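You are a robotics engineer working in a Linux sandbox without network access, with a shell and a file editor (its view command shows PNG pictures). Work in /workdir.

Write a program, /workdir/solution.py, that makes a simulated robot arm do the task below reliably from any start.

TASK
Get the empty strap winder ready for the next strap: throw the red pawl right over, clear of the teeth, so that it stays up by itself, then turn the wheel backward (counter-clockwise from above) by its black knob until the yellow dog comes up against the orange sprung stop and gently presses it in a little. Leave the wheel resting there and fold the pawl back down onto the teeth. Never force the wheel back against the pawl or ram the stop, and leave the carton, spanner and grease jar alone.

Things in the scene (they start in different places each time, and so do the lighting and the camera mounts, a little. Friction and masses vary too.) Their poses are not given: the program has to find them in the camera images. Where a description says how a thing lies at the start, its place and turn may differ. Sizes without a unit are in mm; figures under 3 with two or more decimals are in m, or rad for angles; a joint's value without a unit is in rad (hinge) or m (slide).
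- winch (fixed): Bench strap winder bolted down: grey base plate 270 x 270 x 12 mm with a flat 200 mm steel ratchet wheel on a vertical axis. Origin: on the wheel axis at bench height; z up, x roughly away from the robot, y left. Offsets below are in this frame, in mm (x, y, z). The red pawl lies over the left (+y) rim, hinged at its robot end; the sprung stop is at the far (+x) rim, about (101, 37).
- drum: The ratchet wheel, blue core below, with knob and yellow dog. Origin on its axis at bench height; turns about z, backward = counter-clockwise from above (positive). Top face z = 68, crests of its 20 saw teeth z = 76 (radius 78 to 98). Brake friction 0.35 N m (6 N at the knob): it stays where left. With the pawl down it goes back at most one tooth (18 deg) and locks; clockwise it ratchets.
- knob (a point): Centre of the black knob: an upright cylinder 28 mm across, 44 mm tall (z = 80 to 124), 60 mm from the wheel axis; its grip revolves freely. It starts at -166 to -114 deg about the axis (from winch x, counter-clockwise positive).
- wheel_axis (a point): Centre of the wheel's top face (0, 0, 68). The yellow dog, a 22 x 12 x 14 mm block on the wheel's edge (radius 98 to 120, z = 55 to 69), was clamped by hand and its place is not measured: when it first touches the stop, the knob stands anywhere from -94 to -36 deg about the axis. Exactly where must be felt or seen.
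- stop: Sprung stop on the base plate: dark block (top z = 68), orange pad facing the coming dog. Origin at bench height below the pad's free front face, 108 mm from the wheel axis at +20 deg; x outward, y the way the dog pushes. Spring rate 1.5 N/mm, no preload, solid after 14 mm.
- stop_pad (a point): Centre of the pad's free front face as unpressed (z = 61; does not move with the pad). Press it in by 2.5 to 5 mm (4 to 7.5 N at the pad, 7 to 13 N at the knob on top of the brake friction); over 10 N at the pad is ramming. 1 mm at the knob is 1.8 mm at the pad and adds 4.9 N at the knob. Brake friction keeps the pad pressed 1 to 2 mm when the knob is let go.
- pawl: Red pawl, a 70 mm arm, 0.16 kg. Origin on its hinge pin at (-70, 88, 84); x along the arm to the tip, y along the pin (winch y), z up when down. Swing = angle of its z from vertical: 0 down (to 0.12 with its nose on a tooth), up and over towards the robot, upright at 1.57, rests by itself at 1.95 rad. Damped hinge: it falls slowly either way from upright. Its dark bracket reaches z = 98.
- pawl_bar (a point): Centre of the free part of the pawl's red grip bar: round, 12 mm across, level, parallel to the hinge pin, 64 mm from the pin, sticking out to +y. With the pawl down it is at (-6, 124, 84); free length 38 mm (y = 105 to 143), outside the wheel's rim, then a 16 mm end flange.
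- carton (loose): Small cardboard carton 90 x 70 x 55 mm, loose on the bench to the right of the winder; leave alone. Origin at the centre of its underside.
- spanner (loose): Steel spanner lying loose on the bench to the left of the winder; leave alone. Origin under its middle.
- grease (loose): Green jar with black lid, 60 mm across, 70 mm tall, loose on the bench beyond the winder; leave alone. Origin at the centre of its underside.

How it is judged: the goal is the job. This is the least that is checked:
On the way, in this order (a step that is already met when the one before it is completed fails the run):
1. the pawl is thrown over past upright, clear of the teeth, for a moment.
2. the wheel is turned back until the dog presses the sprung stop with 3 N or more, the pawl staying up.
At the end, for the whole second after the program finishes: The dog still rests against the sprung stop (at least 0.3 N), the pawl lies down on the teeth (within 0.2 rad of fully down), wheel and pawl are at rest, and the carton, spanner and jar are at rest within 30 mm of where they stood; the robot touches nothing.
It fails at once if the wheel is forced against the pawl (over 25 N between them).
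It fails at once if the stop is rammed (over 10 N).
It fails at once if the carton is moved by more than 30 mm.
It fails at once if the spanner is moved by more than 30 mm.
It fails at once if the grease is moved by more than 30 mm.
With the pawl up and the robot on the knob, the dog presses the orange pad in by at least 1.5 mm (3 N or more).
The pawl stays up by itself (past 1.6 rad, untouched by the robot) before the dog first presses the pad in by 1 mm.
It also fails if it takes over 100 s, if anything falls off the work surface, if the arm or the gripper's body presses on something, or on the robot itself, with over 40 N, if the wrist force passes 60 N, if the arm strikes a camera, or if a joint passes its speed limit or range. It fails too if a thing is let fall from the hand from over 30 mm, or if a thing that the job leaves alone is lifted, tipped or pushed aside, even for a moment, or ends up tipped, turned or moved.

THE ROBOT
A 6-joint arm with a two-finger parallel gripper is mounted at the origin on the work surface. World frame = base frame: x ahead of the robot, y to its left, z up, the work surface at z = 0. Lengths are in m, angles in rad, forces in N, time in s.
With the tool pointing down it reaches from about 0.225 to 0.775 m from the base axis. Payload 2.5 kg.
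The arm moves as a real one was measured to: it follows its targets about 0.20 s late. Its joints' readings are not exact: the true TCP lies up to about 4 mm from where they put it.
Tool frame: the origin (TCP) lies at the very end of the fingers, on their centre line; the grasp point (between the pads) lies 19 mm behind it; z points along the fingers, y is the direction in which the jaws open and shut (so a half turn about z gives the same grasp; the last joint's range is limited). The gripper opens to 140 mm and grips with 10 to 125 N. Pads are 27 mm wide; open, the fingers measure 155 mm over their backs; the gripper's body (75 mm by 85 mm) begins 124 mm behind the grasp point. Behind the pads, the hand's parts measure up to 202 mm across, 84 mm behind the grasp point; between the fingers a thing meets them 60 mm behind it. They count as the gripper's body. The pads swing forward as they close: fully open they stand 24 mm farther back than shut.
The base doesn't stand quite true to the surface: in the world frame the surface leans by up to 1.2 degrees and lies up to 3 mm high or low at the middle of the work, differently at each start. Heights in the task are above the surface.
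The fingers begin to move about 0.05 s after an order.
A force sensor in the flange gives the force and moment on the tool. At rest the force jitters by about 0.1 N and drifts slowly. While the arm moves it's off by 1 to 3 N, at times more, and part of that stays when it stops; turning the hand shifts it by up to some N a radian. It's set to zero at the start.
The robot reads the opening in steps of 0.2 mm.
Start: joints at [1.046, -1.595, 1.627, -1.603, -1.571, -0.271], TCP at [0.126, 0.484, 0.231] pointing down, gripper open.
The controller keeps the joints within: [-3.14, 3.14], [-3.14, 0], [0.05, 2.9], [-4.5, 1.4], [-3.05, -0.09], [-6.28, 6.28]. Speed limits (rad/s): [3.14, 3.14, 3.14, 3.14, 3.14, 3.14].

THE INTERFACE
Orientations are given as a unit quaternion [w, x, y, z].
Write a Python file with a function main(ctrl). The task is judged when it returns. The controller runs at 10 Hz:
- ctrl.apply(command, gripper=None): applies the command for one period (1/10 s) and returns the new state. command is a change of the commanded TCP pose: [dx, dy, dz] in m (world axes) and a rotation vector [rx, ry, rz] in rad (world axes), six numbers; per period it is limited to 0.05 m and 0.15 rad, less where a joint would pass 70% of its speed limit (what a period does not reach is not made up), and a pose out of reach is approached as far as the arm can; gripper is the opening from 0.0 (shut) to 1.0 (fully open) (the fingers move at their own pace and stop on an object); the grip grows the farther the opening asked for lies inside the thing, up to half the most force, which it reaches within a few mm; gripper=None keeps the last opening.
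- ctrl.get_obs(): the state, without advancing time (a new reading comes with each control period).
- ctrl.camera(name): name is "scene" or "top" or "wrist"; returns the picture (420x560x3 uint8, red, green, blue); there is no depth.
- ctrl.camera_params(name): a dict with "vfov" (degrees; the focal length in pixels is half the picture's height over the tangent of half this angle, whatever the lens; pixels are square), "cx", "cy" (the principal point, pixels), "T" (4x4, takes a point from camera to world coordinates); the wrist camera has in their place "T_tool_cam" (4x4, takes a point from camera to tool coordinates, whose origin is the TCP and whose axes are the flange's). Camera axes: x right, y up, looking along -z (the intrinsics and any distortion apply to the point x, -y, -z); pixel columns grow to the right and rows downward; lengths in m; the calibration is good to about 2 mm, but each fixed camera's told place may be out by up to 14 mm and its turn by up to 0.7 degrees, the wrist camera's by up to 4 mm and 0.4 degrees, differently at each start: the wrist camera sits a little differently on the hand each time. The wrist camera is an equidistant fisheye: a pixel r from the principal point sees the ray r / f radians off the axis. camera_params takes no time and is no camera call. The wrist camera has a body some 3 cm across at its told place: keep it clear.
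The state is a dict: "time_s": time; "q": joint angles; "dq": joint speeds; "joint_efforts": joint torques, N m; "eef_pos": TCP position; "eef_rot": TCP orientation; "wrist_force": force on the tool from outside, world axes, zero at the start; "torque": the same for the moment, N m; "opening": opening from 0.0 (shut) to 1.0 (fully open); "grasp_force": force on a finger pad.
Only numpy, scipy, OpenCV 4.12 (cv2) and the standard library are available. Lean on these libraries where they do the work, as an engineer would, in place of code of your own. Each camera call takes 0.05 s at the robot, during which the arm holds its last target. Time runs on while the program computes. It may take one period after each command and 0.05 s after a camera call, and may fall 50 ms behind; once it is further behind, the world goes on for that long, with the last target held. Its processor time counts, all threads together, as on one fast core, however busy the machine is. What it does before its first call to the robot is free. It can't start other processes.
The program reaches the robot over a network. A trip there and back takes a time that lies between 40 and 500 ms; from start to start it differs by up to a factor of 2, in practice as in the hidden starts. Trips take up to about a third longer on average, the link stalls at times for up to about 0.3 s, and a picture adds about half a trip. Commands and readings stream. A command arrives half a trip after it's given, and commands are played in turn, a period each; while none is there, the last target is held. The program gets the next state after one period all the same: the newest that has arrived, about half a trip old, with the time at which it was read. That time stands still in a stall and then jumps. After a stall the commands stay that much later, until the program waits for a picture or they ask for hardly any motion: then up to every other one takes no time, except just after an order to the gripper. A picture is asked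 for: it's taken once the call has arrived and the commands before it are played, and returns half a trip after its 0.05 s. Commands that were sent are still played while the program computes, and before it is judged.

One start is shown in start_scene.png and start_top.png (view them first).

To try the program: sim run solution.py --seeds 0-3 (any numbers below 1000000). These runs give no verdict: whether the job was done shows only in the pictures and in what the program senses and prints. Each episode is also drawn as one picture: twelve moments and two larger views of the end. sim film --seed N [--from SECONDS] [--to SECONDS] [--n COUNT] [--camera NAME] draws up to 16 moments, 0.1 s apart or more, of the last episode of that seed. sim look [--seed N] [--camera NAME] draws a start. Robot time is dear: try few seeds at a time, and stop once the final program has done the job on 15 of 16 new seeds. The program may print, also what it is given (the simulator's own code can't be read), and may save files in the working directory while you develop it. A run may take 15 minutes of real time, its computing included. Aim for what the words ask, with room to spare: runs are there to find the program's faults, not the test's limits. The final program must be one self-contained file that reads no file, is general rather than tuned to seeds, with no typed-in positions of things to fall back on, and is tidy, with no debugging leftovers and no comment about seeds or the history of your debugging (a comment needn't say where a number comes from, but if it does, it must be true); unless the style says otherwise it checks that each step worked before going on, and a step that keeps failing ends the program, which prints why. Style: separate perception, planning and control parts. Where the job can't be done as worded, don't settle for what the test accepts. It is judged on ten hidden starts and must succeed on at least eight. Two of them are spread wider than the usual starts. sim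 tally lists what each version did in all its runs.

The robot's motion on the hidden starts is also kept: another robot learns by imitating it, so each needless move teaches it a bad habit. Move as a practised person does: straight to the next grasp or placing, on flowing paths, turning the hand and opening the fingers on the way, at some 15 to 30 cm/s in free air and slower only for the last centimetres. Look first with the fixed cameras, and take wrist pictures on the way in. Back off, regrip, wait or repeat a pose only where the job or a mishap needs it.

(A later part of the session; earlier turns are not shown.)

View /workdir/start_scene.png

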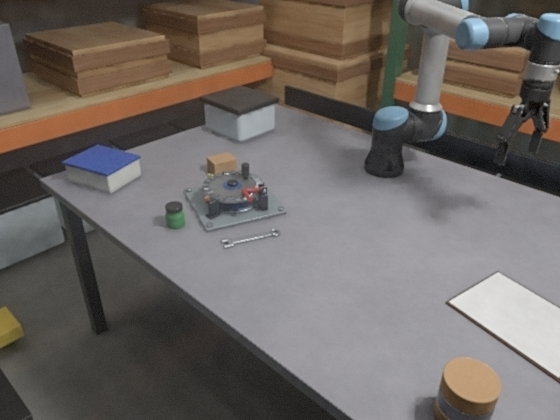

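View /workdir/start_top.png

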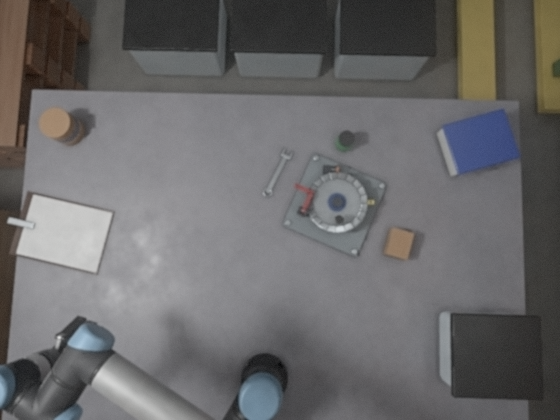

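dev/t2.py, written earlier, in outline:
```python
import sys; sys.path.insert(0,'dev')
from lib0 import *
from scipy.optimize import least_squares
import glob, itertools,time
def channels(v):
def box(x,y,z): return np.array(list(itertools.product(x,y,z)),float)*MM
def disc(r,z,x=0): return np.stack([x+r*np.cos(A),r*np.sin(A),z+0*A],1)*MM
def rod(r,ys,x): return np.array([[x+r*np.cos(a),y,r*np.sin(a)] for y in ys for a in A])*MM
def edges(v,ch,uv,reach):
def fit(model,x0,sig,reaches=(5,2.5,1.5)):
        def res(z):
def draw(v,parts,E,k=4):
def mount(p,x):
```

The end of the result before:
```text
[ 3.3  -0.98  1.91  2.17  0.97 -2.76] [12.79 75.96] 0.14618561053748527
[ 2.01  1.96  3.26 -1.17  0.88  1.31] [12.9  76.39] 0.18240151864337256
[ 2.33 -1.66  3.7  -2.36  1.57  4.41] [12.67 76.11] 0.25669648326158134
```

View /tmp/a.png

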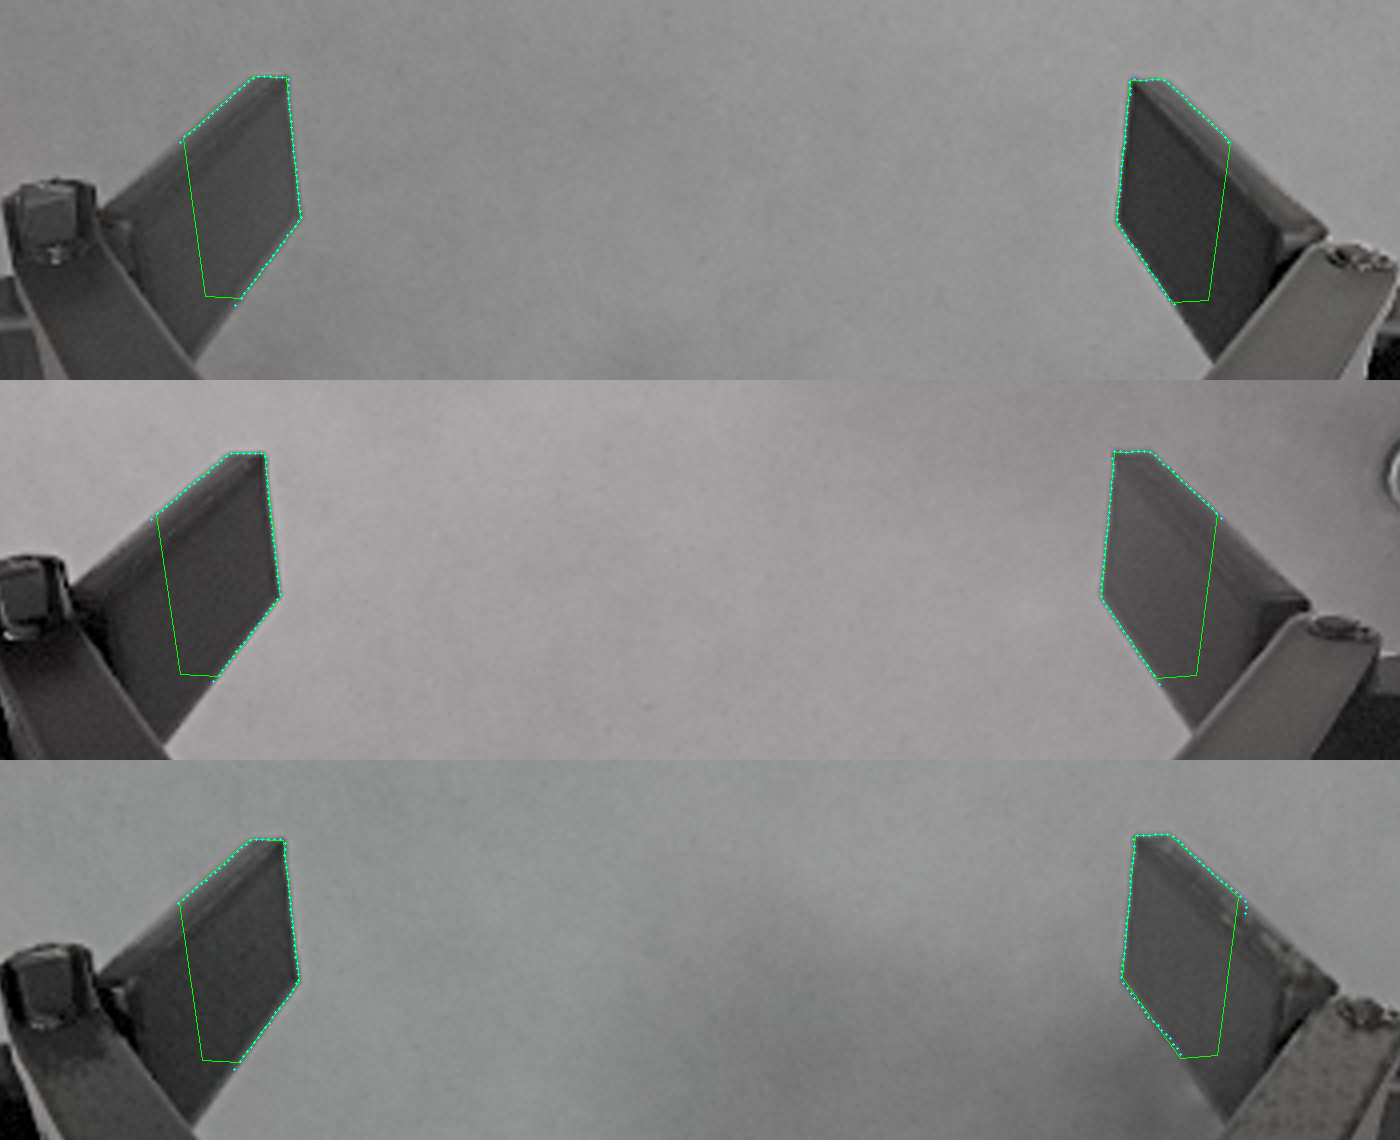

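```bash
cd /workdir; cat dev/lib0.py - > dev/probe2.py <<'E'
def main(ctrl):
    a=Arm(ctrl); c,yaw,k,dg=coarse(a.pic('top','top')); a.pic('start'); a.pic('scene','scene'); print(c,np.degrees([yaw,k,dg]))
    W=lambda *p: c+rz(yaw)@np.array(p)
    for t,z in ((160,.19),(90,.26),(20,.16),(-30,.19)):
        t=np.radians(t)
        a.move(W(-.06*np.cos(t),-.06*np.sin(t),z),yaw+t,v=.25); a.wait(4); a.pic('v')
    pickle.dump((a.pics,a.log,(c,yaw,k,dg)),open('data/p2_%d.pkl'%int(c[0]*1e4),'wb'))
E
sim run dev/probe2.py --seeds 3-4
cat > dev/t3.py <<'E'
import sys; sys.path.insert(0,'dev')
from t2 import *
for f in sorted(glob.glob('data/p2_*'))+sorted(glob.glob('data/p1_*')):
    pics,log,(c,yaw,k,dg)=pickle.load(open(f,'rb'))
    n,im,p,o=pics[1]
    v=View(im,p,dict(eef_rot=[1,0,0,0],eef_pos=[0,0,0])); channels(v)
    def model(x):
        v.T=mount(p,x)
        return [(v,'dark',v.proj(box((-12.8,12.8),(s*70,s*76),(-24,-55)))) for s in (-1,1)]
    xm,E,r=fit(model,[0]*6,[.003]*3+[.004]*3,(10,5,2.5,1.5)); print(f,'finger',xm*1e3)
    V=[View(im,dict(p,T_tool_cam=mount(p,xm)),o) for n,im,p,o in pics[3:] if n!='bar_40']
    for w in V: channels(w); w.H=w.T@np.linalg.inv(mount(p,xm))
    cs,_=cv2.findContours((V[-1].blue>.12).astype(np.uint8),0,1); cs=max(cs,key=cv2.contourArea)[:,0]
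    (cx,cy),r=cv2.minEnclosingCircle((V[-1].back(cs,.07)[:,:2]*1e3).astype(np.float32))
    names='x y z yaw tx ty swing knob dog hubr hubz fl0 fl1 armw armh padr0 padr1 padt padz0 padz1 dogw dogr1 knobr'.split()
    x0=[cx*MM,cy*MM,0,yaw,0,0,.05,k,dg,30,69,143,146,8,5,101,116,5,55,67,6,120,14]
    sg=[.01,.01,.005,.03,.012,.012,.05,.05,.05,1,1,1,1,1,1,2,2,2,2,2,.5,1,.5]
    N=len(x0)
    def model(x):
        d=dict(zip(names,x)); R=Rot.from_rotvec([x[4],x[5],0]).as_matrix()@rz(x[3]); W=lambda P:P@R.T+x[:3]
        S=Rot.from_rotvec([0,-d['swing'],0]).as_matrix(); PW=lambda P:P@S.T+np.array([-70,88,84])*MM
        parts=[('blue',disc(d['hubr'],d['hubz'])),('red',PW(rod(6,(10,55),64))),('red',PW(rod(8,(d['fl0']-88,d['fl1']-88),64))),('red',PW(box((15,70),(-d['armw'],d['armw']),(-d['armh'],d['armh'])))),
         ('warm',box((d['padr0'],d['padr1']),(0,d['padt']),(d['padz0'],d['padz1']))@rz(np.radians(20)).T),('warm',box((100,d['dogr1']),(-d['dogw'],d['dogw']),(55,69))@rz(d['dog']).T),('dark',disc(d['knobr'],124,60)@rz(d['knob']).T)]
        out=[]
        for w in V:
            w.T=w.H@mount(p,xm+x[N:]); out+=[(w,ch,w.proj(W(P))) for ch,P in parts]
        return out
    x,E,r=fit(model,x0+[0]*6,sg+([.005]*3+[.005]*3 if 'p2' in f else [1e-4]*6),(6,4,2.5,1.5,1.5))
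    print(x[:3]*1e3,np.degrees(x[3:9]),np.degrees([yaw,k,dg]),'mount extra',x[N:]*1e3,r); print('  ',{n:round(float(a),1) for n,a in zip(names[9:],x[9:N])})
    if 'p2' in f: cv2.imwrite('/tmp/a.png',np.hstack([draw(w,model(x),E,3)[0:1000,400:1300] for w in V[1:3]]))
E
python3 dev/t3.py
```

View /tmp/a.png

```text
seed 3: ran (11.74 s)
  peaks (forces smoothed over 0.04 s; joint_speed as a share of its limit): {'wrist_N': 0.56, 'joint_speed': 0.58}
  printed:
    [ 0.51730129 -0.13361243  0.        ] [  16.5 -161.5  -84. ]
seed 4: ran (11.41 s)
  peaks (forces smoothed over 0.04 s; joint_speed as a share of its limit): {'wrist_N': 0.57, 'joint_speed': 0.5}
  printed:
    [ 0.59613333 -0.01351835  0.        ] [   3.  -132.5  -59. ]
seed 3 drawn, picture: /workdir/pics/film_7_3.png
seed 4 drawn, picture: /workdir/pics/film_7_4.png
2 run
data/p2_5173.pkl finger [ 0.12 -0.49  4.64 -0.47  0.99 -0.  ]
[ 518.96 -123.4    -0.33] [  16.65   -0.79   -0.31    3.45 -160.68  -82.94] [  16.5 -161.5  -84. ] mount extra [-0.06 -0.21 -0.31 -1.64  2.8   0.05] 0.3068925984870097
   {'hubr': 29.9, 'hubz': 69.1, 'fl0': 143.1, 'fl1': 144.9, 'armw': 5.9, 'armh': 3.6, 'padr0': 103.7, 'padr1': 116.1, 'padt': 6.1, 'padz0': 56.6, 'padz1': 67.1, 'dogw': 6.1, 'dogr1': 118.6, 'knobr': 13.1}
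data/p2_5961.pkl finger [-0.74 -0.95  0.1  -1.79  0.3   3.09]
[608.99 -15.96   2.25] [   4.39   -1.43    0.07    6.83 -133.78  -60.01] [   3.  -132.5  -59. ] mount extra [0.08 1.04 2.23 2.06 3.65 0.63] 0.3076093750666557
   {'hubr': 29.9, 'hubz': 69.0, 'fl0': 143.4, 'fl1': 145.5, 'armw': 6.2, 'armh': 3.7, 'padr0': 103.9, 'padr1': 115.4, 'padt': 5.9, 'padz0': 56.0, 'padz1': 66.9, 'dogw': 5.9, 'dogr1': 118.1, 'knobr': 13.1}
data/p1_4993.pkl finger [ 3.31 -0.97  1.9   2.22  0.99 -2.79]
[ 487.89 -123.56   -1.09] [ -40.57   -0.44    0.24    9.25 -134.4   -39.97] [ -41.  -131.5  -40. ] mount extra [ 0.01  0.01 -0.   -0.    0.   -0.01] 0.37896268486970036
   {'hubr': 30.1, 'hubz': 68.9, 'fl0': 143.1, 'fl1': 144.9, 'armw': 6.1, 'armh': 4.5, 'padr0': 102.9, 'padr1': 116.1, 'padt': 5.7, 'padz0': 57.5, 'padz1': 66.5, 'dogw': 6.0, 'dogr1': 118.8, 'knobr': 13.4}
data/p1_5745.pkl finger [ 1.84  1.94  3.24 -1.28  1.04  1.35]
[588.67 203.06   0.14] [  49.32   -0.35   -0.2     7.77 -149.62  -72.19] [  49.  -147.5  -72.5] mount extra [-0.02 -0.02  0.    0.   -0.    0.  ] 0.3946647140767783
   {'hubr': 30.1, 'hubz': 69.9, 'fl0': 143.6, 'fl1': 145.2, 'armw': 6.2, 'armh': 4.4, 'padr0': 102.8, 'padr1': 116.1, 'padt': 5.3, 'padz0': 56.9, 'padz1': 66.7, 'dogw': 5.9, 'dogr1': 119.1, 'knobr': 13.4}
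data/p1_5766.pkl finger [ 2.33 -1.58  3.72 -1.96  1.85  4.19]
[569.77  42.33   5.2 ] [  13.85   -0.91   -0.4     4.54 -123.54  -18.32] [  13.5 -122.   -19.5] mount extra [ 0.    0.    0.   -0.    0.   -0.02] 0.40031152619154864
   {'hubr': 30.1, 'hubz': 68.3, 'fl0': 142.7, 'fl1': 145.3, 'armw': 5.9, 'armh': 4.8, 'padr0': 102.7, 'padr1': 116.1, 'padt': 5.8, 'padz0': 57.6, 'padz1': 66.5, 'dogw': 6.0, 'dogr1': 118.9, 'knobr': 13.2}
```

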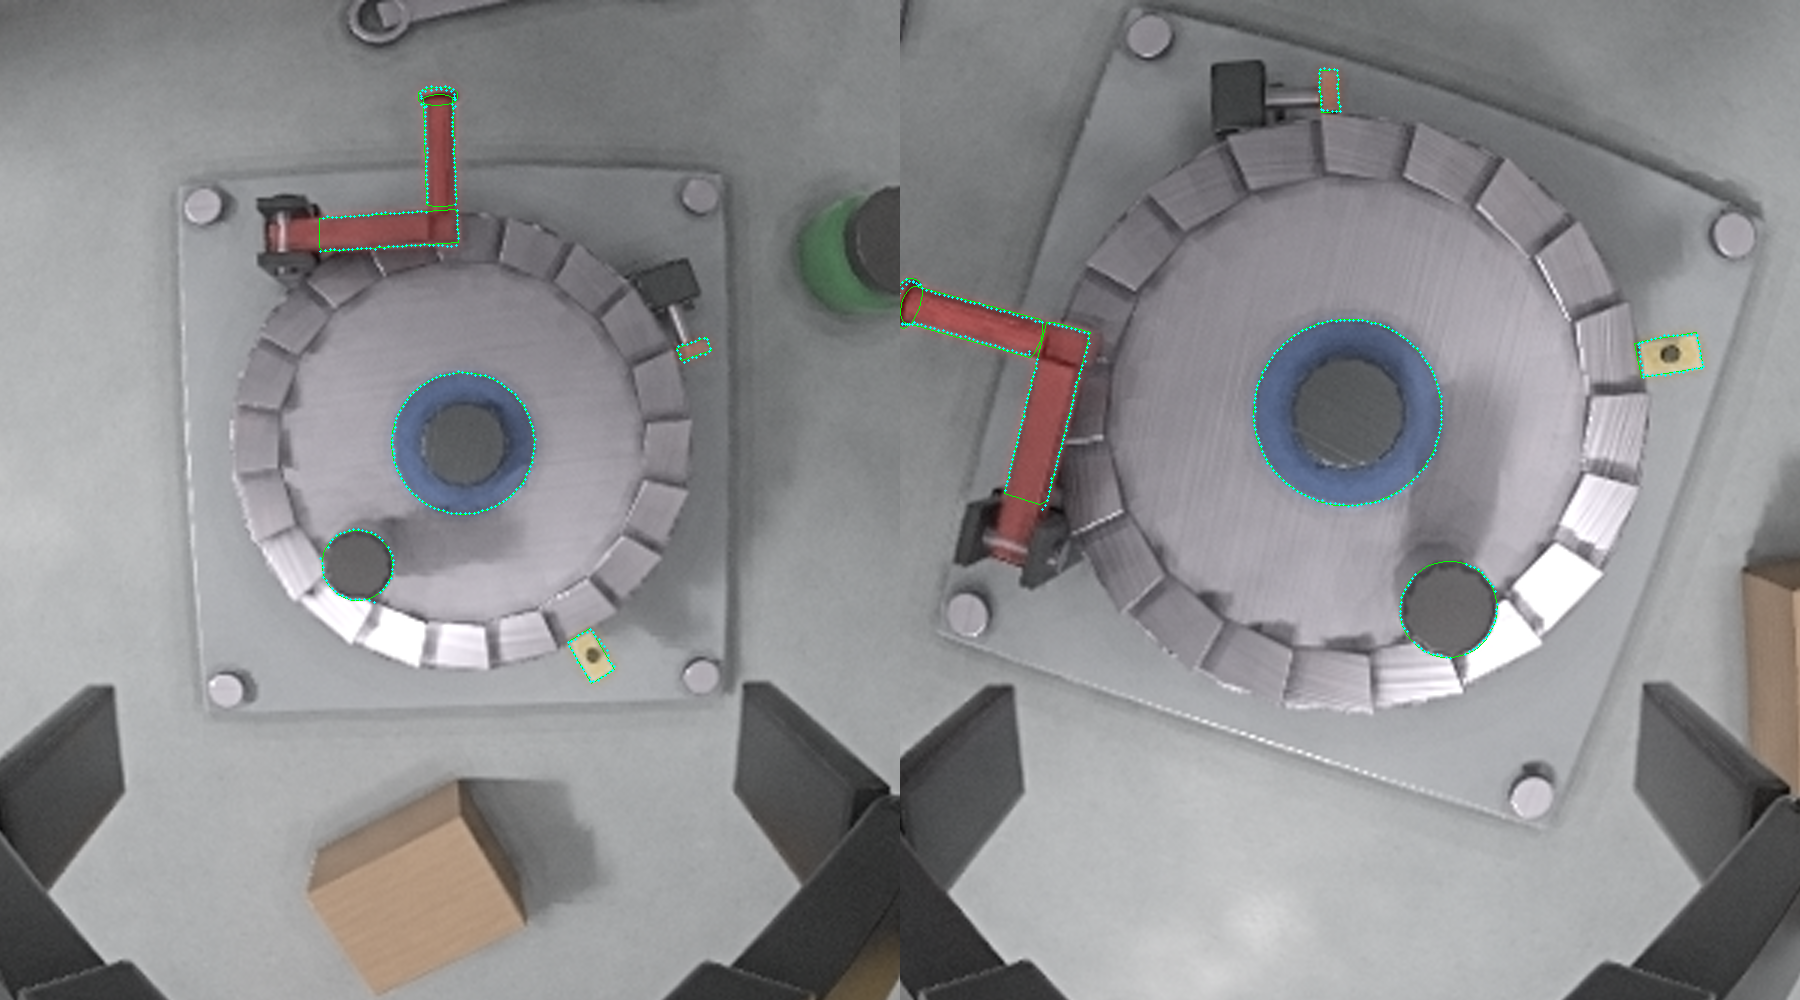

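```bash
cd /workdir; cat > solution.py <<'E'
"""Ready the strap winder: pawl up, wheel back to the sprung stop, pawl down."""
import itertools
from dataclasses import dataclass, replace

import cv2
import numpy as np
from scipy.ndimage import map_coordinates
from scipy.optimize import least_squares
from scipy.spatial.transform import Rotation

MM = 1e-3
DEG = np.pi / 180
UP = np.array([0.0, 0.0, 1.0])

# The winder, in its own frame.
HINGE = np.array([-70, 88, 84]) * MM
BAR_RADIUS = 64 * MM          # from the hinge pin
BAR_Y = 123 * MM
BAR_WIDTH = 12 * MM
SWING_REST = 1.95             # thrown over
KNOB_RADIUS = 60 * MM         # from the wheel axis
KNOB_WIDTH = 28 * MM
PAD_RADIUS = 108 * MM
PAD_ANGLE = 20 * DEG
DOG_CONTACT = PAD_ANGLE - np.arcsin(6 * MM / PAD_RADIUS)

# The robot.
PERIOD = 0.1
FULL_OPENING = 140 * MM
GRASP_DEPTH = 19 * MM


class Failure(Exception):
    """A step did not work; the message says why."""


def rot_z(angle):
    c, s = np.cos(angle), np.sin(angle)
    return np.array([[c, -s, 0], [s, c, 0], [0, 0, 1]])


def heading(angle):
    return np.array([np.cos(angle), np.sin(angle), 0.0])


def tool_pose(state):
    pose = np.eye(4)
    pose[:3, :3] = Rotation.from_quat(np.roll(state["eef_rot"], -1)).as_matrix()
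    pose[:3, 3] = state["eef_pos"]
    return pose


@dataclass(frozen=True)
class Winder:
    """Pose of the winder in the world, and the state of its moving parts."""
    x: float
    y: float
    z: float
    yaw: float
    tilt_x: float = 0.0
    tilt_y: float = 0.0
    swing: float = 0.06
    knob: float = 0.0
    dog: float = 0.0
    press: float = 0.0

    def to_world(self, points):
        tilt = cv2.Rodrigues(np.array([self.tilt_x, self.tilt_y, 0.0]))[0]
        return np.asarray(points) @ (tilt @ rot_z(self.yaw)).T + (self.x, self.y, self.z)

    @property
    def gap(self):
        """Way of the dog to the unpressed pad; negative when it presses."""
        return (DOG_CONTACT - self.dog) * PAD_RADIUS


# ------------------------------------------------------------------ perception

def box(xs, ys, zs):
    return np.array(list(itertools.product(xs, ys, zs)), float) * MM


def ring(radius, count):
    angles = np.linspace(0, 2 * np.pi, count, endpoint=False)
    return radius * np.cos(angles), radius * np.sin(angles)


def disc(radius, x, z):
    return np.array([(x + a, b, z) for a, b in zip(*ring(radius, 40))]) * MM


def rod(radius, x, ys):
    return np.array([(x + a, y, b) for y in ys for a, b in zip(*ring(radius, 20))]) * MM


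# Convex visible parts, each in the frame of the body that carries it.
HUB = disc(30, 0, 69)
PAWL = [rod(6, 64, (10, 55)), rod(8, 64, (55, 57.3)), box((15, 70), (-6, 6), (-4, 4))]
KNOB_TOP = disc(13.2, 60, 124)
DOG = box((100, 119), (-6, 6), (55, 69))
PAD = box((103, 116), (0, 6), (56.5, 67))
FINGERS = [box((-12.8, 12.8), (70 * side, 76 * side), (-24, -55)) for side in (-1, 1)]

# Weights of red, green and blue that make each part stand out from grey.
COLOURS = {"red": (1, -1, 0), "blue": (-0.5, -0.5, 1), "yellow": (-0.6, 1.6, -1),
           "dark": (-1 / 3, -1 / 3, -1 / 3)}


class View:
    """A white-balanced picture with its camera model."""

    def __init__(self, image, params, pose):
        self.pose = pose
        self.fisheye = "T_tool_cam" in params
        self.focal = image.shape[0] / 2 / np.tan(params["vfov"] * DEG / 2)
        self.centre = np.array([params["cx"], params["cy"]])
        bench = np.median(image[100:240:4, 120:440:4].reshape(-1, 3), axis=0)
        smooth = cv2.GaussianBlur(image.astype(np.float32), (0, 0), 0.6)
        self.maps = {name: smooth @ (np.array(weights) / bench).astype(np.float32)
                     for name, weights in COLOURS.items()}

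    def project(self, points):
        ray = (points - self.pose[:3, 3]) @ self.pose[:3, :3] * (1, -1, -1)
        if self.fisheye:
            off_axis = np.maximum(np.hypot(ray[..., 0], ray[..., 1]), 1e-9)
            scale = np.arctan2(off_axis, ray[..., 2]) / off_axis
        else:
            scale = 1 / ray[..., 2]
        return self.centre + self.focal * ray[..., :2] * scale[..., None]

    def on_level(self, pixels, z):
        """Where the rays of the pixels meet the level plane at height z."""
        flat = (pixels - self.centre) / self.focal
        depth = np.ones((len(flat), 1))
        if self.fisheye:
            angle = np.linalg.norm(flat, axis=1, keepdims=True)
            flat, depth = flat * np.sinc(angle / np.pi), np.cos(angle)
        rays = np.hstack([flat, depth]) * (1, -1, -1) @ self.pose[:3, :3].T
        return self.pose[:3, 3] + rays * (z - self.pose[2, 3]) / rays[:, 2:]

    def sample(self, colour, pixels, outside=0.0):
        return map_coordinates(self.maps[colour], [pixels[..., 1], pixels[..., 0]],
                               order=1, cval=outside)

    def best_match(self, colour, candidates):
        """Index and score of the set of world points that shows most of the colour."""
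        scores = self.sample(colour, self.project(np.array(candidates))).mean(axis=1)
        return scores.argmax(), scores.max()


def turned(points, angles):
    """The points turned about z by each of the angles."""
    c, s = np.cos(angles)[:, None], np.sin(angles)[:, None]
    x, y, z = points.T
    return np.stack([c * x - s * y, s * x + c * y, z + 0 * c], axis=-1)


def on_pawl(points, swing):
    c, s = np.cos(swing), np.sin(swing)
    return points @ np.array([[c, 0, s], [0, 1, 0], [-s, 0, c]]) + HINGE


PAWL_SPINE = np.array([(x, 0, 0) for x in range(16, 65, 6)]
                      + [(64, y, 0) for y in range(6, 55, 6)]) * MM


def hub_candidates(view):
    """World (x, y) of each blue patch that has the size of the wheel's hub."""
    saturation = view.maps["blue"] / (0.1 - view.maps["dark"])
    contours, _ = cv2.findContours((saturation > 0.17).astype(np.uint8),
                                   cv2.RETR_EXTERNAL, cv2.CHAIN_APPROX_NONE)
    for contour in contours:
        if len(contour) > 25:
            outline = view.on_level(contour[:, 0].astype(float), 69 * MM)[:, :2]
            centre, radius = cv2.minEnclosingCircle(outline.astype(np.float32) / MM)
            if 22 < radius < 40:
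                yield np.array(centre) * MM


def find_winder(view, swing=0.06):
    """Rough pose of the winder: a blue hub with the red pawl at its side."""
    yaws = np.arange(-180, 180, 0.5) * DEG
    spines = turned(on_pawl(PAWL_SPINE, swing), yaws)
    found = []
    for x, y in hub_candidates(view):
        index, score = view.best_match("red", spines + (x, y, 0))
        found.append((score, Winder(x, y, 0.0, yaws[index], swing=swing)))
    score, winder = max(found, key=lambda pair: pair[0], default=(0, None))
    if score < 0.1:
        raise Failure("no blue hub with a red pawl beside it in the picture")
    return winder


def find_on_wheel(view, winder, colour, patch, angles):
    index, score = view.best_match(colour, winder.to_world(turned(patch, angles)))
    return angles[index], score


def find_knob(view, winder):
    patch = box((52, 60, 68), (-8, 0, 8), (122,))
    return find_on_wheel(view, winder, "dark", patch, np.arange(-185, -25, 0.5) * DEG)[0]


def find_dog(view, winder):
    patch = box((103, 109, 115), (-4, 0, 4), (67,))
    angle, score = find_on_wheel(view, winder, "yellow", patch, np.arange(-135, 25, 0.25) * DEG)
    if score < 0.05:
        raise Failure("the yellow dog is not in the picture")
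    return angle


def find_edges(view, colour, pixels, reach):
    """Look for the colour's edge across the outline of a convex part.

    Returns the weights that mix the part's vertices into outline points, the
    outward normals there, the edge pixels found and the share of points with one.
    """
    start = cv2.convexHull(pixels.astype(np.float32), returnPoints=False)[:, 0]
    end = np.roll(start, -1)
    sides = pixels[end] - pixels[start]
    lengths = np.linalg.norm(sides, axis=1)
    marks = np.r_[0, np.cumsum(lengths)]
    along = np.arange(0.75, marks[-1], 1.5)
    side = np.searchsorted(marks, along) - 1
    share = (along - marks[side]) / lengths[side]
    rows = np.arange(len(along))
    mix = np.zeros((len(along), len(pixels)))
    mix[rows, start[side]], mix[rows, end[side]] = 1 - share, share
    points = mix @ pixels
    normals = sides[side, ::-1] * (1, -1) / lengths[side, None]

    offsets = np.arange(-reach - 1.5, reach + 1.6, 0.5)
    profile = view.sample(colour, points[:, None] + normals[:, None] * offsets[:, None], np.nan)
    fall = np.nan_to_num(profile[:, :-2] - profile[:, 2:])
    window = fall[:, 2:-2].argmax(axis=1)[:, None] + np.arange(5)
    fall = fall[rows[:, None], window]
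    peak = fall[:, 2]
    weights = np.maximum(fall - peak[:, None] / 2, 1e-9)
    shift = (weights * offsets[1:-1][window]).sum(axis=1) / weights.sum(axis=1)
    seen = peak > max(0.025, 0.3 * np.percentile(peak, 80))
    edges = points + normals * shift[:, None]
    return mix[seen], normals[seen], edges[seen], np.mean(seen & (abs(shift) < 1))


def fit_outlines(view, outlines, guess, spread, reaches):
    """Adjust parameters until outlines(parameters), a list of (colour, pixels),
    lies on the picture's edges. Returns them and the share of each outline seen."""
    def residuals(change):
        misses = np.concatenate([
            ((mix @ pixels - edges) * normals).sum(axis=1) for (_, pixels), (mix, normals, edges, _)
            in zip(outlines(guess + change * spread), matches)]) * 3 / reach
        return np.r_[np.sign(misses) * np.sqrt(np.log1p(misses ** 2)) * reach / 3, change]

    change = np.zeros(len(guess))
    for reach in reaches:
        matches = [find_edges(view, *part, reach) for part in outlines(guess + change * spread)]
        change = least_squares(residuals, change, method="lm", ftol=1e-3, max_nfev=60).x
    return guess + change * spread, [match[3] for match in matches]


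def calibrate_mount(image, params):
    """The wrist camera's pose on the tool, corrected by the fully open fingertips."""
    told = np.array(params["T_tool_cam"])
    view = View(image, params, told)

    def mount(error):
        pose = told.copy()
        pose[:3, 3] += error[:3]
        pose[:3, :3] = cv2.Rodrigues(error[3:])[0] @ told[:3, :3]
        return pose

    def outlines(error):
        view.pose = mount(error)
        return [("dark", view.project(finger)) for finger in FINGERS]

    spread = np.array([3 * MM] * 3 + [0.2 * DEG] * 3)
    error, seen = fit_outlines(view, outlines, np.zeros(6), spread, (12, 5, 2.5, 1.5))
    return mount(error) if min(seen) > 0.35 else told


def part_shapes(winder, name):
    """Colour and vertices, in the winder's frame, of each piece of the named part."""
    if name == "hub":
        return [("blue", HUB)]
    if name == "pawl":
        return [("red", on_pawl(piece, winder.swing)) for piece in PAWL]
    if name == "knob":
        return [("dark", KNOB_TOP @ rot_z(winder.knob).T)]
    if name == "dog":
        return [("yellow", DOG @ rot_z(winder.dog).T)]
    return [("red", (PAD + (0, winder.press, 0)) @ rot_z(PAD_ANGLE).T)]


def refine(view, winder, parts, spread, reaches=(6, 3, 1.5)):
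    """Fit the fields named in spread to the outlines of the parts.

    Returns the new winder and the share of each part's outline that was seen."""
    def with_values(values):
        return replace(winder, **dict(zip(spread, values)))

    def outlines(values):
        trial = with_values(values)
        colours, shapes = zip(*(piece for name in parts for piece in part_shapes(trial, name)))
        pixels = view.project(trial.to_world(np.vstack(shapes)))
        return list(zip(colours, np.split(pixels, np.cumsum([len(shape) for shape in shapes]))))

    guess = np.array([getattr(winder, field) for field in spread])
    values, shares = fit_outlines(view, outlines, guess, np.array(list(spread.values())), reaches)
    shares = iter(shares)
    seen = {name: max([next(shares) for _ in part_shapes(winder, name)]) for name in parts}
    return with_values(values), seen


POSE_SPREAD = {"x": 5 * MM, "y": 5 * MM, "z": 3 * MM, "yaw": 2 * DEG,
               "tilt_x": 0.4 * DEG, "tilt_y": 0.4 * DEG}
E
cp solution.py dev/perc.py
cat > dev/t4.py <<'E'
import sys,glob,pickle,time; sys.path.insert(0,'.')
from solution import *
np.set_printoptions(precision=2,suppress=True,linewidth=200)
def sh(w): return 'xyz %.1f %.1f %.1f yaw %.2f tilt %.2f %.2f sw %.3f knob %.2f dog %.2f press %.2f'%(w.x/MM,w.y/MM,w.z/MM,w.yaw/DEG,w.tilt_x/DEG,w.tilt_y/DEG,w.swing,w.knob/DEG,w.dog/DEG,w.press/MM)
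for f in sorted(glob.glob('data/p1_*')):
    pics,log,_=pickle.load(open(f,'rb'))
    t=time.process_time(); n,im,p,o=pics[0]; v=View(im,p,np.array(p['T'])); w=find_winder(v); w=replace(w,knob=find_knob(v,w),dog=find_dog(v,w)); print('top',sh(w),time.process_time()-t)
    t=time.process_time(); M=calibrate_mount(*pics[1][1:3]); print((M-pics[1][2]['T_tool_cam'])[:3,3]/MM,time.process_time()-t)
    for n,im,p,o in pics[3:]:
        t=time.process_time(); v=View(im,p,tool_pose(o)@M); w=find_winder(v)
        if 'bar' in n: w,s=refine(v,w,['hub','pawl'],dict(POSE_SPREAD,swing=.03))
        else:
            w=replace(w,knob=find_knob(v,w),dog=find_dog(v,w)); w,s=refine(v,w,['hub','pawl','pad','dog','knob'],dict(POSE_SPREAD,swing=.03,knob=.05,dog=.05))
        print(n,sh(w),{k:round(float(a),2) for k,a in s.items()},w.to_world(on_pawl(np.array([.064,.036,0]),w.swing))/MM,round(time.process_time()-t,3))
E
OMP_NUM_THREADS=1 python3 dev/t4.py
python3 -c "
import pickle,numpy as np
np.set_printoptions(precision=1,suppress=True,linewidth=200)
pics,log,_=pickle.load(open('data/p1_5766.pkl','rb'))
for t,p,y,g,o in log[20:50]: print(round(o['time_s'],3),p*1e3,(o['eef_pos']-p)*1e3,o['wrist_force'],g,round(o['opening'],3))"
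```

```text
top xyz 499.8 -119.8 0.0 yaw -40.50 tilt 0.00 0.00 sw 0.060 knob -133.00 dog -40.75 press 0.00 0.010397933999999998
[ 3.35 -1.01  1.92] 0.014791107000000026
bar_open xyz 487.8 -123.3 -2.0 yaw -40.42 tilt 0.07 -0.11 sw 0.104 knob 0.00 dog 0.00 press 0.00 {'hub': 1.0, 'pawl': 0.82} [563.18 -24.87  88.95] 0.025
bar_40 xyz 487.7 -123.0 -1.2 yaw -40.31 tilt 0.16 0.04 sw 0.104 knob 0.00 dog 0.00 press 0.00 {'hub': 1.0, 'pawl': 0.77} [563.11 -24.6   89.68] 0.022
knob xyz 487.8 -123.0 0.7 yaw -40.55 tilt -0.16 0.23 sw 0.100 knob -135.20 dog -40.01 press 0.00 {'hub': 1.0, 'pawl': 0.81, 'pad': 0.93, 'dog': 0.51, 'knob': 0.94} [564.   -24.47  90.51] 0.029
end xyz 487.5 -123.3 -0.5 yaw -40.57 tilt -0.25 0.66 sw 0.131 knob -134.31 dog -40.05 press 0.00 {'hub': 1.0, 'pawl': 0.82, 'pad': 1.0, 'dog': 0.74, 'knob': 0.97} [564.26 -24.48  90.55] 0.033
top xyz 574.7 222.2 0.0 yaw 48.50 tilt 0.00 0.00 sw 0.060 knob -148.50 dog -72.25 press 0.00 0.007324556999999898
[1.88 1.97 3.26] 0.012889944999999958
bar_open xyz 588.3 203.8 1.5 yaw 49.49 tilt -0.04 0.06 sw 0.091 knob 0.00 dog 0.00 press 0.00 {'hub': 1.0, 'pawl': 0.8} [490.04 279.61  91.33] 0.02
bar_40 xyz 588.0 203.5 -0.1 yaw 49.50 tilt 0.04 0.35 sw 0.093 knob 0.00 dog 0.00 press 0.00 {'hub': 0.71, 'pawl': 0.77} [490.21 279.16  90.49] 0.02
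knob xyz 588.2 203.3 2.6 yaw 49.37 tilt 0.04 -0.03 sw 0.074 knob -28.30 dog -72.14 press 0.00 {'hub': 0.87, 'pawl': 0.81, 'pad': 0.74, 'dog': 0.56, 'knob': 0.09} [490.01 279.3   91.34] 0.033
2.633 [493.1 202.6 177.2] [-51.2  40.5   7.8] [-3.4 -0.   0. ] None 1.001
2.733 [507.6 191.5 175. ] [-46.   36.4   7. ] [-3.1  0.4 -1. ] None 1.001
2.833 [519.7 182.2 173.3] [-40.3  31.8   6.1] [-3.5  0.4 -0.1] None 1.001
2.933 [529.3 174.9 171.8] [-33.9  26.7   5.2] [-3.6  0.3 -0. ] None 1.001
3.033 [536.2 169.6 170.8] [-27.1  21.3   4.2] [-3.5 -0.6  0.5] None 1.001
3.133 [540.4 166.4 170.2] [-19.9  15.7   3. ] [-4.3 -0.4 -0.2] None 1.001
3.233 [541.8 165.3 170. ] [-12.5   9.8   1.9] [-3.9 -0.6 -0.5] None 1.001
3.333 [541.8 165.3 170. ] [-6.3  4.9  0.9] [-4.1 -0.4 -0.3] None 1.001
3.433 [541.8 165.3 170. ] [-2.7  2.1  0.4] [-4.5 -0.2 -0. ] None 1.001
3.533 [541.8 165.3 170. ] [-1.   0.8  0.1] [-4.5  0.3 -0.2] None 1.001
3.633 [541.8 165.3 170. ] [-0.4  0.3  0.1] [-5.  -0.1 -0.5] None 1.001
3.933 [541.8 165.3 167.1] [-0.   0.   2.8] [-4.9 -0.  -0.6] 0.4 1.001
4.033 [541.8 165.3 159.6] [ 0.   0.  10.2] [-4.9  0.2 -0.1] 0.4 0.914
4.133 [541.8 165.3 150.4] [ 0.1  0.1 17.8] [-4.3 -0.8  0.4] 0.4 0.736
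4.233 [541.8 165.3 142.9] [ 0.1  0.  20.6] [-4.2 -0.6  0.5] 0.4 0.557
4.325 [541.8 165.3 140. ] [ 0.1  0.  17. ] [-5.  -0.1 -0.1] 0.4 0.408
4.433 [541.8 165.3 140. ] [0.  0.  9.1] [-4.7  0.1 -0.2] None 0.399
4.533 [541.8 165.3 140. ] [-0.1  0.   4. ] [-4.4  0.  -0.4] None 0.399
4.633 [541.8 165.3 140. ] [-0.   0.   1.5] [-4.5  0.   0. ] None 0.399
4.733 [541.8 165.3 140. ] [-0.  -0.   0.6] [-4.5 -0.3  0.2] None 0.399
4.825 [541.8 165.3 140. ] [-0.   0.   0.2] [-4.7 -0.1  0. ] None 0.399
4.933 [541.8 165.3 140. ] [-0.   0.   0.1] [-4.5 -0.   0.1] None 0.399
5.225 [543.5 158.4 144.8] [-1.7  6.9 -4.7] [-4.6 -0.1  0. ] 0.4 0.399
5.325 [547.8 140.4 157.3] [ -5.9  24.4 -17. ] [-4.6  0.4 -0.7] 0.4 0.399
5.425 [553.1 118.2 172.7] [-10.3  42.5 -29.5] [-5.   0.9 -1.1] 0.4 0.399
5.525 [557.5 100.2 185.2] [-11.8  49.4 -34.3] [-4.9  0.5 -0.2] 0.4 0.399
5.625 [559.1  93.3 190. ] [ -9.   39.4 -27.3] [-4.8  0.4 -0.3] 0.4 0.399
5.725 [559.   86.4 188.7] [ -4.5  29.  -13.9] [-3.7 -1.4  1.1] 0.45 0.399
5.825 [558.7  67.3 185. ] [-1.4 35.2 -1.8] [-4.1 -0.9  0.7] 0.45 0.448
5.925 [558.4  41.3 180. ] [ 0.2 51.   6.6] [-4.   0.7  1.1] 0.45 0.451
Traceback (most recent call last):
  File "/workdir/dev/t4.py", line 13, in <module>
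    w=replace(w,knob=find_knob(v,w),dog=find_dog(v,w)); w,s=refine(v,w,['hub','pawl','pad','dog','knob'],dict(POSE_SPREAD,swing=.03,knob=.05,dog=.05))
                                        ~~~~~~~~^^^^^
  File "/workdir/solution.py", line 208, in find_dog
    raise Failure("the yellow dog is not in the picture")
solution.Failure: the yellow dog is not in the picture
```

```bash
cd /workdir; python3 - <<'E'
s=open('dev/perc.py').read()
a=s.index('def find_on_wheel'); b=s.index('def find_edges')
s=s[:a]+'''def find_knob(view, winder, low, high):
    """Angle of the knob, searched between low and high."""
    angles = np.arange(low, high, 0.5 * DEG)
    patches = turned(box((52, 60, 68), (-8, 0, 8), (122,)), angles)
    return angles[view.best_match("dark", winder.to_world(patches))[0]]


def find_dog(view, winder, low, high):
    """Angle of the dog, searched between low and high."""
    angles = np.arange(low, high, 0.25 * DEG)
    patches = turned(box((103, 109, 115), (-4, 0, 4), (67,)), angles)
    index, score = view.best_match("yellow", winder.to_world(patches))
    if score < 0.04:
        raise Failure("the yellow dog is not in the picture")
    return angles[index]


'''+s[b:]
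s+='''
HELD_SPREAD = {"x": 2 * MM, "y": 2 * MM, "z": 2 * MM, "yaw": 0.3 * DEG}


def require_seen(seen, *parts):
    for name in parts:
        if seen[name] < 0.35:
            raise Failure(f"the {name} does not show where it should in the wrist picture")


def survey(view):
    """Rough pose and state of the winder from the top camera."""
    winder = find_winder(view)
    return replace(winder, knob=find_knob(view, winder, -190 * DEG, -90 * DEG),
                   dog=find_dog(view, winder, -140 * DEG, 15 * DEG))


def locate_bar(view, rough):
    """The winder, seen from above the lowered pawl."""
    start = replace(find_winder(view), knob=rough.knob, dog=rough.dog)
    winder, seen = refine(view, start, ["hub", "pawl"], {**POSE_SPREAD, "swing": 0.015})
    require_seen(seen, "hub", "pawl")
    return winder


def measure_swing(view, winder):
    swings = np.arange(0, 2.05, 0.025)
    spines = [winder.to_world(on_pawl(PAWL_SPINE, swing)) for swing in swings]
    index, score = view.best_match("red", spines)
    if score < 0.08:
        raise Failure("the red pawl is not in the wrist picture")
    return swings[index]


def locate_knob(view, winder):
    """The winder, seen from above the knob."""
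    winder = replace(winder, swing=measure_swing(view, winder),
                     knob=find_knob(view, winder, winder.knob - 12 * DEG, winder.knob + 12 * DEG))
    winder, seen = refine(view, winder, ["hub", "pawl", "pad", "knob"],
                          {**HELD_SPREAD, "swing": 0.05, "knob": 3 * DEG})
    require_seen(seen, "hub", "knob")
    return winder


def locate_dog(view, winder):
    """The winder with the dog near the stop, the pad not yet pressed."""
    winder = replace(winder, dog=find_dog(view, winder, winder.dog - 15 * DEG, PAD_ANGLE))
    winder, seen = refine(view, winder, ["hub", "pad", "dog"],
                          {**HELD_SPREAD, "yaw": 1 * DEG, "dog": 2 * DEG}, reaches=(4, 2, 1.5))
    require_seen(seen, "hub", "pad", "dog")
    return winder


def measure_press(view, winder):
    """The winder with the dog at the stop, from the same side as locate_dog saw it."""
    winder = replace(winder, dog=find_dog(view, winder, winder.dog - 10 * DEG, 25 * DEG))
    winder = replace(winder, press=max(0.0, -winder.gap))
    spread = {"x": 1 * MM, "y": 1 * MM, "dog": 2 * DEG, "press": 3 * MM}
    winder, seen = refine(view, winder, ["hub", "pad", "dog"], spread, reaches=(4, 2, 1.5))
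    require_seen(seen, "hub", "pad", "dog")
    return winder


# -------------------------------------------------------------------- planning

TRAVEL_SPEED = 0.28
APPROACH_SPEED = 0.15
TOUCH_SPEED = 0.05            # over the last centimetre before a grasp
ACCELERATION = 0.6
TURN_RATE = 1.1


def bar_point(winder, swing):
    """TCP position for holding the pawl's bar at that swing."""
    bar = on_pawl(np.array([BAR_RADIUS, BAR_Y - HINGE[1], 0]), swing)
    return winder.to_world(bar) - GRASP_DEPTH * UP


def knob_point(winder, angle):
    """TCP position for holding the knob at that angle."""
    return winder.to_world(KNOB_RADIUS * heading(angle) + 90 * MM * UP)


def at_height(winder, point, height):
    return np.array([point[0], point[1], winder.z + height])


def bar_yaw(winder):
    """Jaws across the bar, camera on its outer side."""
    return winder.yaw + 90 * DEG


def knob_yaw(winder):
    """Jaws along the knob's way at the stop, where the camera then is over the wheel's axis."""
    return winder.yaw + winder.knob + (DOG_CONTACT - winder.dog) + 180 * DEG


def rounded(corners, radius):
    """A dense path through the corners, each rounded off from up to radius before it."""
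    t = np.linspace(0, 1, 25)[:, None]
    path = [corners[0][None]]
    for before, corner, after in zip(corners, corners[1:], corners[2:]):
        a, b = (corner + (end - corner) * min(0.5, radius / max(np.linalg.norm(end - corner), MM))
                for end in (before, after))
        path.append((1 - t) ** 2 * a + 2 * t * (1 - t) * corner + t ** 2 * b)
    return np.vstack(path + [corners[-1][None]])


def arc(point_at, start, end, origin):
    """The path of point_at from start to end, moved so as to begin at origin."""
    path = np.array([point_at(angle) for angle in np.linspace(start, end, 60)])
    return path - path[0] + origin


def schedule(path, yaws, speed, end_speed=None, turn_span=(0.0, 1.0)):
    """Positions and yaws, one for each period, that run the path from rest to rest."""
    marks = np.r_[0, np.cumsum(np.linalg.norm(np.diff(path, axis=0), axis=1))]
    way, step = np.linspace(0, max(marks[-1], 1e-6), 200, retstep=True)
    points = np.stack([np.interp(way, marks, axis) for axis in path.T], axis=1)
    phase = np.clip((way / way[-1] - turn_span[0]) / (turn_span[1] - turn_span[0]), 0, 1)
    yaw = yaws[0] + (yaws[1] - yaws[0]) * phase ** 2 * (3 - 2 * phase)

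    bend = np.linalg.norm(np.gradient(np.gradient(points, step, axis=0), step, axis=0), axis=1)
    limit = np.minimum(speed, np.sqrt(1.5 * ACCELERATION / (bend + 1e-6)))
    limit = np.minimum(limit, TURN_RATE / (abs(np.gradient(yaw, step)) + 1e-6))
    if end_speed:
        limit[way > way[-1] - 10 * MM] = np.minimum(limit[way > way[-1] - 10 * MM], end_speed)
    limit[[0, -1]] = 0
    speeds = np.sqrt((limit ** 2 + 2 * ACCELERATION * abs(way[:, None] - way)).min(axis=1))
    times = np.r_[0, np.cumsum(2 * step / (speeds[1:] + speeds[:-1]))]
    ticks = np.linspace(0, times[-1], int(np.ceil(times[-1] / PERIOD)) + 1)[1:]
    table = np.stack([np.interp(ticks, times, column) for column in (*points.T, yaw)], axis=1)
    return [(row[:3], row[3]) for row in table]


# --------------------------------------------------------------------- control

class Robot:
    """The arm, pointing down, with its gripper and cameras."""

    def __init__(self, ctrl):
        self.ctrl = ctrl
        self.state = ctrl.get_obs()
        pose = tool_pose(self.state)
        self.target = pose[:3, 3]
        self.yaw = np.arctan2(pose[1, 0], pose[0, 0])
        self.mount = None

    @property
    def force(self):
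        return np.array(self.state["wrist_force"])

    def step(self, target, yaw, width=None):
        opening = None if width is None else width / FULL_OPENING
        self.state = self.ctrl.apply([*(target - self.target), 0, 0, yaw - self.yaw], opening)
        self.target, self.yaw = target, yaw

    def hold(self, n, width=None):
        for _ in range(n):
            self.step(self.target, self.yaw, width)

    def move(self, path, speed, yaw=None, width=None, **pace):
        yaws = (self.yaw, self.yaw if yaw is None else yaw)
        for target, yaw in schedule(path, yaws, speed, **pace):
            self.step(target, yaw, width)
            width = None

    def top_view(self):
        params = self.ctrl.camera_params("top")
        return View(self.ctrl.camera("top"), params, np.array(params["T"]))

    def calibrate(self):
        self.mount = calibrate_mount(self.ctrl.camera("wrist"), self.ctrl.camera_params("wrist"))

    def wrist_view(self):
        image = self.ctrl.camera("wrist")
        self.state = self.ctrl.get_obs()
        return View(image, self.ctrl.camera_params("wrist"), tool_pose(self.state) @ self.mount)
'''
open('dev/base.py','w').write(s)
open('dev/logger.py','w').write('''

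import pickle as _pk
class _Log:
    def __init__(s,c): s.c=c; s.ev=[]; s.p=np.array(c.get_obs()['eef_pos']); s.params={n:c.camera_params(n) for n in('top','wrist')}
    def get_obs(s): return s.c.get_obs()
    def camera_params(s,n): return s.c.camera_params(n)
    def apply(s,cmd,gripper=None):
        o=s.c.apply(cmd,gripper); s.p=s.p+np.array(cmd[:3]); s.ev.append(('step',s.p,gripper,o,list(cmd))); return o
    def camera(s,n):
        o0=s.c.get_obs(); im=s.c.camera(n); s.ev.append(('pic',n,im,s.c.get_obs(),o0)); return im
def sh(w): return 'xyz %.1f %.1f %.1f yaw %.2f tilt %.2f %.2f sw %.3f knob %.2f dog %.2f gap %.2f press %.2f'%(w.x/MM,w.y/MM,w.z/MM,w.yaw/DEG,w.tilt_x/DEG,w.tilt_y/DEG,w.swing,w.knob/DEG,w.dog/DEG,w.gap/MM,w.press/MM)
_L=None
def _wrap(name):
    f=globals()[name]
    def g(*a,**k):
        r=f(*a,**k)
        if name=='refine': _L.ev.append(('note','   seen '+str({n:round(float(x),2) for n,x in r[1].items()})))
        else:
            m='%5.1f %s %s'%(_L.get_obs()['time_s'],name,sh(r) if isinstance(r,Winder) else r); print(m); _L.ev.append(('note',m,r))
        return r
    globals()[name]=g
_main=main
def main(ctrl):
    global _L
    _L=_Log(ctrl)
    for n in ('survey','locate_bar','locate_knob','locate_dog','measure_press','refine','locate_pawl'):
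        if n in globals(): _wrap(n)
    try: _main(_L)
    finally:
        fn='data/r_%d.pkl'%int(_L.params['top']['T'][0][3]*1e6); print(fn); _pk.dump((_L.ev,_L.params),open(fn,'wb'))
''')
E
cat dev/base.py - dev/logger.py > dev/probe3.py <<'E'
def main(ctrl):
    r=Robot(ctrl); w=survey(r.top_view()); r.calibrate()
    hov=w.to_world(np.array([-6,110,160])*MM)
    r.move(rounded([r.target,hov+.05*UP,hov],.15),TRAVEL_SPEED,bar_yaw(w),85*MM,turn_span=(0,.85))
    locate_bar(r.wrist_view(),w); r.hold(3); w=locate_bar(r.wrist_view(),w)
    g=bar_point(w,w.swing)
    r.move(rounded([r.target,g+.045*UP,g],.03),APPROACH_SPEED,bar_yaw(w),40*MM,end_speed=TOUCH_SPEED,turn_span=(0,.5))
    r.hold(2); r.hold(5,11*MM)
    d=heading(w.yaw)
    for k in (1,0,-1,0):
        r.step(g+k*.5*MM*d,r.yaw); r.hold(4)
    r.move(arc(lambda s:bar_point(w,s),w.swing,1.87,r.target),.08); r.hold(4); r.hold(3,40*MM)
    k=at_height(w,knob_point(w,w.knob),.16)
    r.move(rounded([r.target,at_height(w,r.target,.195),k+.035*UP,k],.035),TRAVEL_SPEED,knob_yaw(w),60*MM,turn_span=(.2,.85))
    locate_knob(r.wrist_view(),w); r.hold(3); w=locate_knob(r.wrist_view(),w)
    g=knob_point(w,w.knob)
    r.move(rounded([r.target,g+.045*UP,g],.03),APPROACH_SPEED,end_speed=TOUCH_SPEED)
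    r.hold(2); r.hold(5,27*MM)
    def turn(w,a,v):
        r.move(arc(lambda s:knob_point(w,s),w.knob,w.knob+a,r.target),v); return replace(w,knob=w.knob+a,dog=w.dog+a)
    w=turn(w,DOG_CONTACT-w.dog-5*DEG,.07)
    locate_dog(r.wrist_view(),w); r.hold(3); w=locate_dog(r.wrist_view(),w)
    w=turn(w,(w.gap-1*MM)/PAD_RADIUS,.01); r.hold(4); w=measure_press(r.wrist_view(),w)
    for i in range(8):
        w=turn(w,1*MM/PAD_RADIUS,.01); r.hold(4); w=measure_press(r.wrist_view(),w)
        if w.press>3.5*MM: break
    r.hold(5,50*MM); w=measure_press(r.wrist_view(),w)
    g=bar_point(w,SWING_REST)
    r.move(rounded([r.target,at_height(w,r.target,.195),at_height(w,g,.195),g],.035),TRAVEL_SPEED,bar_yaw(w),44*MM,end_speed=TOUCH_SPEED,turn_span=(.2,.7))
    r.hold(2); r.hold(5,11*MM)
    r.move(arc(lambda s:bar_point(w,s),SWING_REST,.17,r.target),.08); r.hold(4); r.hold(3,40*MM)
    r.move(rounded([r.target,at_height(w,r.target,.16)],.03),TRAVEL_SPEED); r.hold(2); locate_bar(r.wrist_view(),w)
E
cat > dev/show.py <<'E'
import sys,pickle,numpy as np
sys.path.insert(0,'dev'); from base import *
import __main__
class U(pickle.Unpickler):
    def find_class(s,m,n): return Winder if n=='Winder' else super().find_class(m,n)
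def load(f): return U(open(f,'rb')).load()
if __name__=='__main__':
    np.set_printoptions(precision=1,suppress=True,linewidth=200,floatmode='fixed',sign=' ')
    ev,par=load(sys.argv[1]); t0,t1=map(float,sys.argv[2:4]) if len(sys.argv)>2 else (0,99)
    w=[e[2] for e in ev if e[0]=='note' and 'locate_bar' in e[1]][0]; w=Winder(**w) if isinstance(w,dict) else w; R=rot_z(w.yaw); c=np.array([w.x,w.y,w.z]); t=0
    for e in ev:
        if e[0]!='note': t=e[3]['time_s']
        if not t0<=t<=t1: continue
        if e[0]=='step':
            o=e[3]; T=tool_pose(o); print('%.2f'%t,(e[1]-c)@R/MM,(o['eef_pos']-e[1])@R/MM,'F',o['wrist_force']@R,'Ft',(o['wrist_force']@T[:3,:3])[:2],'' if e[2] is None else 'g%.1f'%(e[2]*140),'op %.1f gf %.1f'%(o['opening']*140,o['grasp_force']))
        elif e[0]=='pic': print('%.2f'%t,'PIC')
        else: print(e[1])
E
sed -i "s/_L.ev.append(('note',m,r))/_L.ev.append(('note',m,dict(vars(r)) if isinstance(r,Winder) else r))/" dev/logger.py dev/probe3.py
sim run dev/probe3.py --seeds 0
```

```text
seed 0: ran (29.38 s, 0.06 s of it while the program computed)
  peaks (forces smoothed over 0.04 s; joint_speed as a share of its limit): {'wrist_N': 26.66, 'joint_speed': 0.32}
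  printed:
      0.1 survey xyz 577.1 45.7 0.0 yaw 13.50 tilt 0.00 0.00 sw 0.060 knob -123.00 dog -19.00 gap 67.51 press 0.00
      3.1 locate_bar xyz 569.5 43.8 -0.9 yaw 14.00 tilt -0.03 -0.04 sw 0.063 knob -123.00 dog -19.00 gap 67.51 press 0.00
      3.6 locate_bar xyz 569.3 43.3 4.8 yaw 14.06 tilt -0.30 -0.08 sw 0.059 knob -123.00 dog -19.00 gap 67.51 press 0.00
     11.5 locate_knob xyz 569.9 42.2 -0.2 yaw 13.86 tilt -0.30 -0.08 sw 1.955 knob -124.62 dog -19.00 gap 67.51 press 0.00
     12.0 locate_knob xyz 569.6 43.0 5.0 yaw 13.79 tilt -0.30 -0.08 sw 1.962 knob -124.60 dog -19.00 gap 67.51 press 0.00
     14.4 locate_dog xyz 574.2 43.3 5.8 yaw 13.88 tilt -0.30 -0.08 sw 1.962 knob -93.78 dog 3.57 gap 24.97 press 0.00
     14.9 locate_dog xyz 569.6 42.9 5.9 yaw 13.91 tilt -0.30 -0.08 sw 1.962 knob -93.78 dog 11.73 gap 9.58 press 0.00
     16.0 measure_press xyz 569.6 42.9 5.9 yaw 13.91 tilt -0.30 -0.08 sw 1.962 knob -89.23 dog 16.29 gap 0.99 press 0.16
     16.7 measure_press xyz 569.5 42.9 5.9 yaw 13.91 tilt -0.30 -0.08 sw 1.962 knob -88.70 dog 16.73 gap 0.15 press 0.32
     17.4 measure_press xyz 569.6 43.0 5.9 yaw 13.91 tilt -0.30 -0.08 sw 1.962 knob -88.17 dog 17.09 gap -0.53 press 1.00
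     18.1 measure_press xyz 569.6 42.9 5.9 yaw 13.91 tilt -0.30 -0.08 sw 1.962 knob -87.64 dog 17.44 gap -1.18 press 1.52
     18.8 measure_press xyz 569.6 42.9 5.9 yaw 13.91 tilt -0.30 -0.08 sw 1.962 knob -87.11 dog 17.80 gap -1.86 press 2.10
     19.5 measure_press xyz 569.7 43.0 5.9 yaw 13.91 tilt -0.30 -0.08 sw 1.962 knob -86.58 dog 18.12 gap -2.46 press 2.71
     20.1 measure_press xyz 569.6 43.0 5.9 yaw 13.91 tilt -0.30 -0.08 sw 1.962 knob -86.05 dog 18.45 gap -3.08 press 3.30
     20.9 measure_press xyz 569.7 42.9 5.9 yaw 13.91 tilt -0.30 -0.08 sw 1.962 knob -85.52 dog 18.80 gap -3.74 press 3.89
     21.6 measure_press xyz 569.4 43.0 5.9 yaw 13.91 tilt -0.30 -0.08 sw 1.962 knob -85.52 dog 17.38 gap -1.07 press 1.40
     28.0 locate_bar xyz 569.1 43.2 7.6 yaw 14.01 tilt -0.33 -0.15 sw 0.062 knob -85.52 dog 17.38 gap -1.07 press 0.00
    data/r_388793.pkl
seed 0 drawn, picture: /workdir/pics/film_8_0.png
1 run
```

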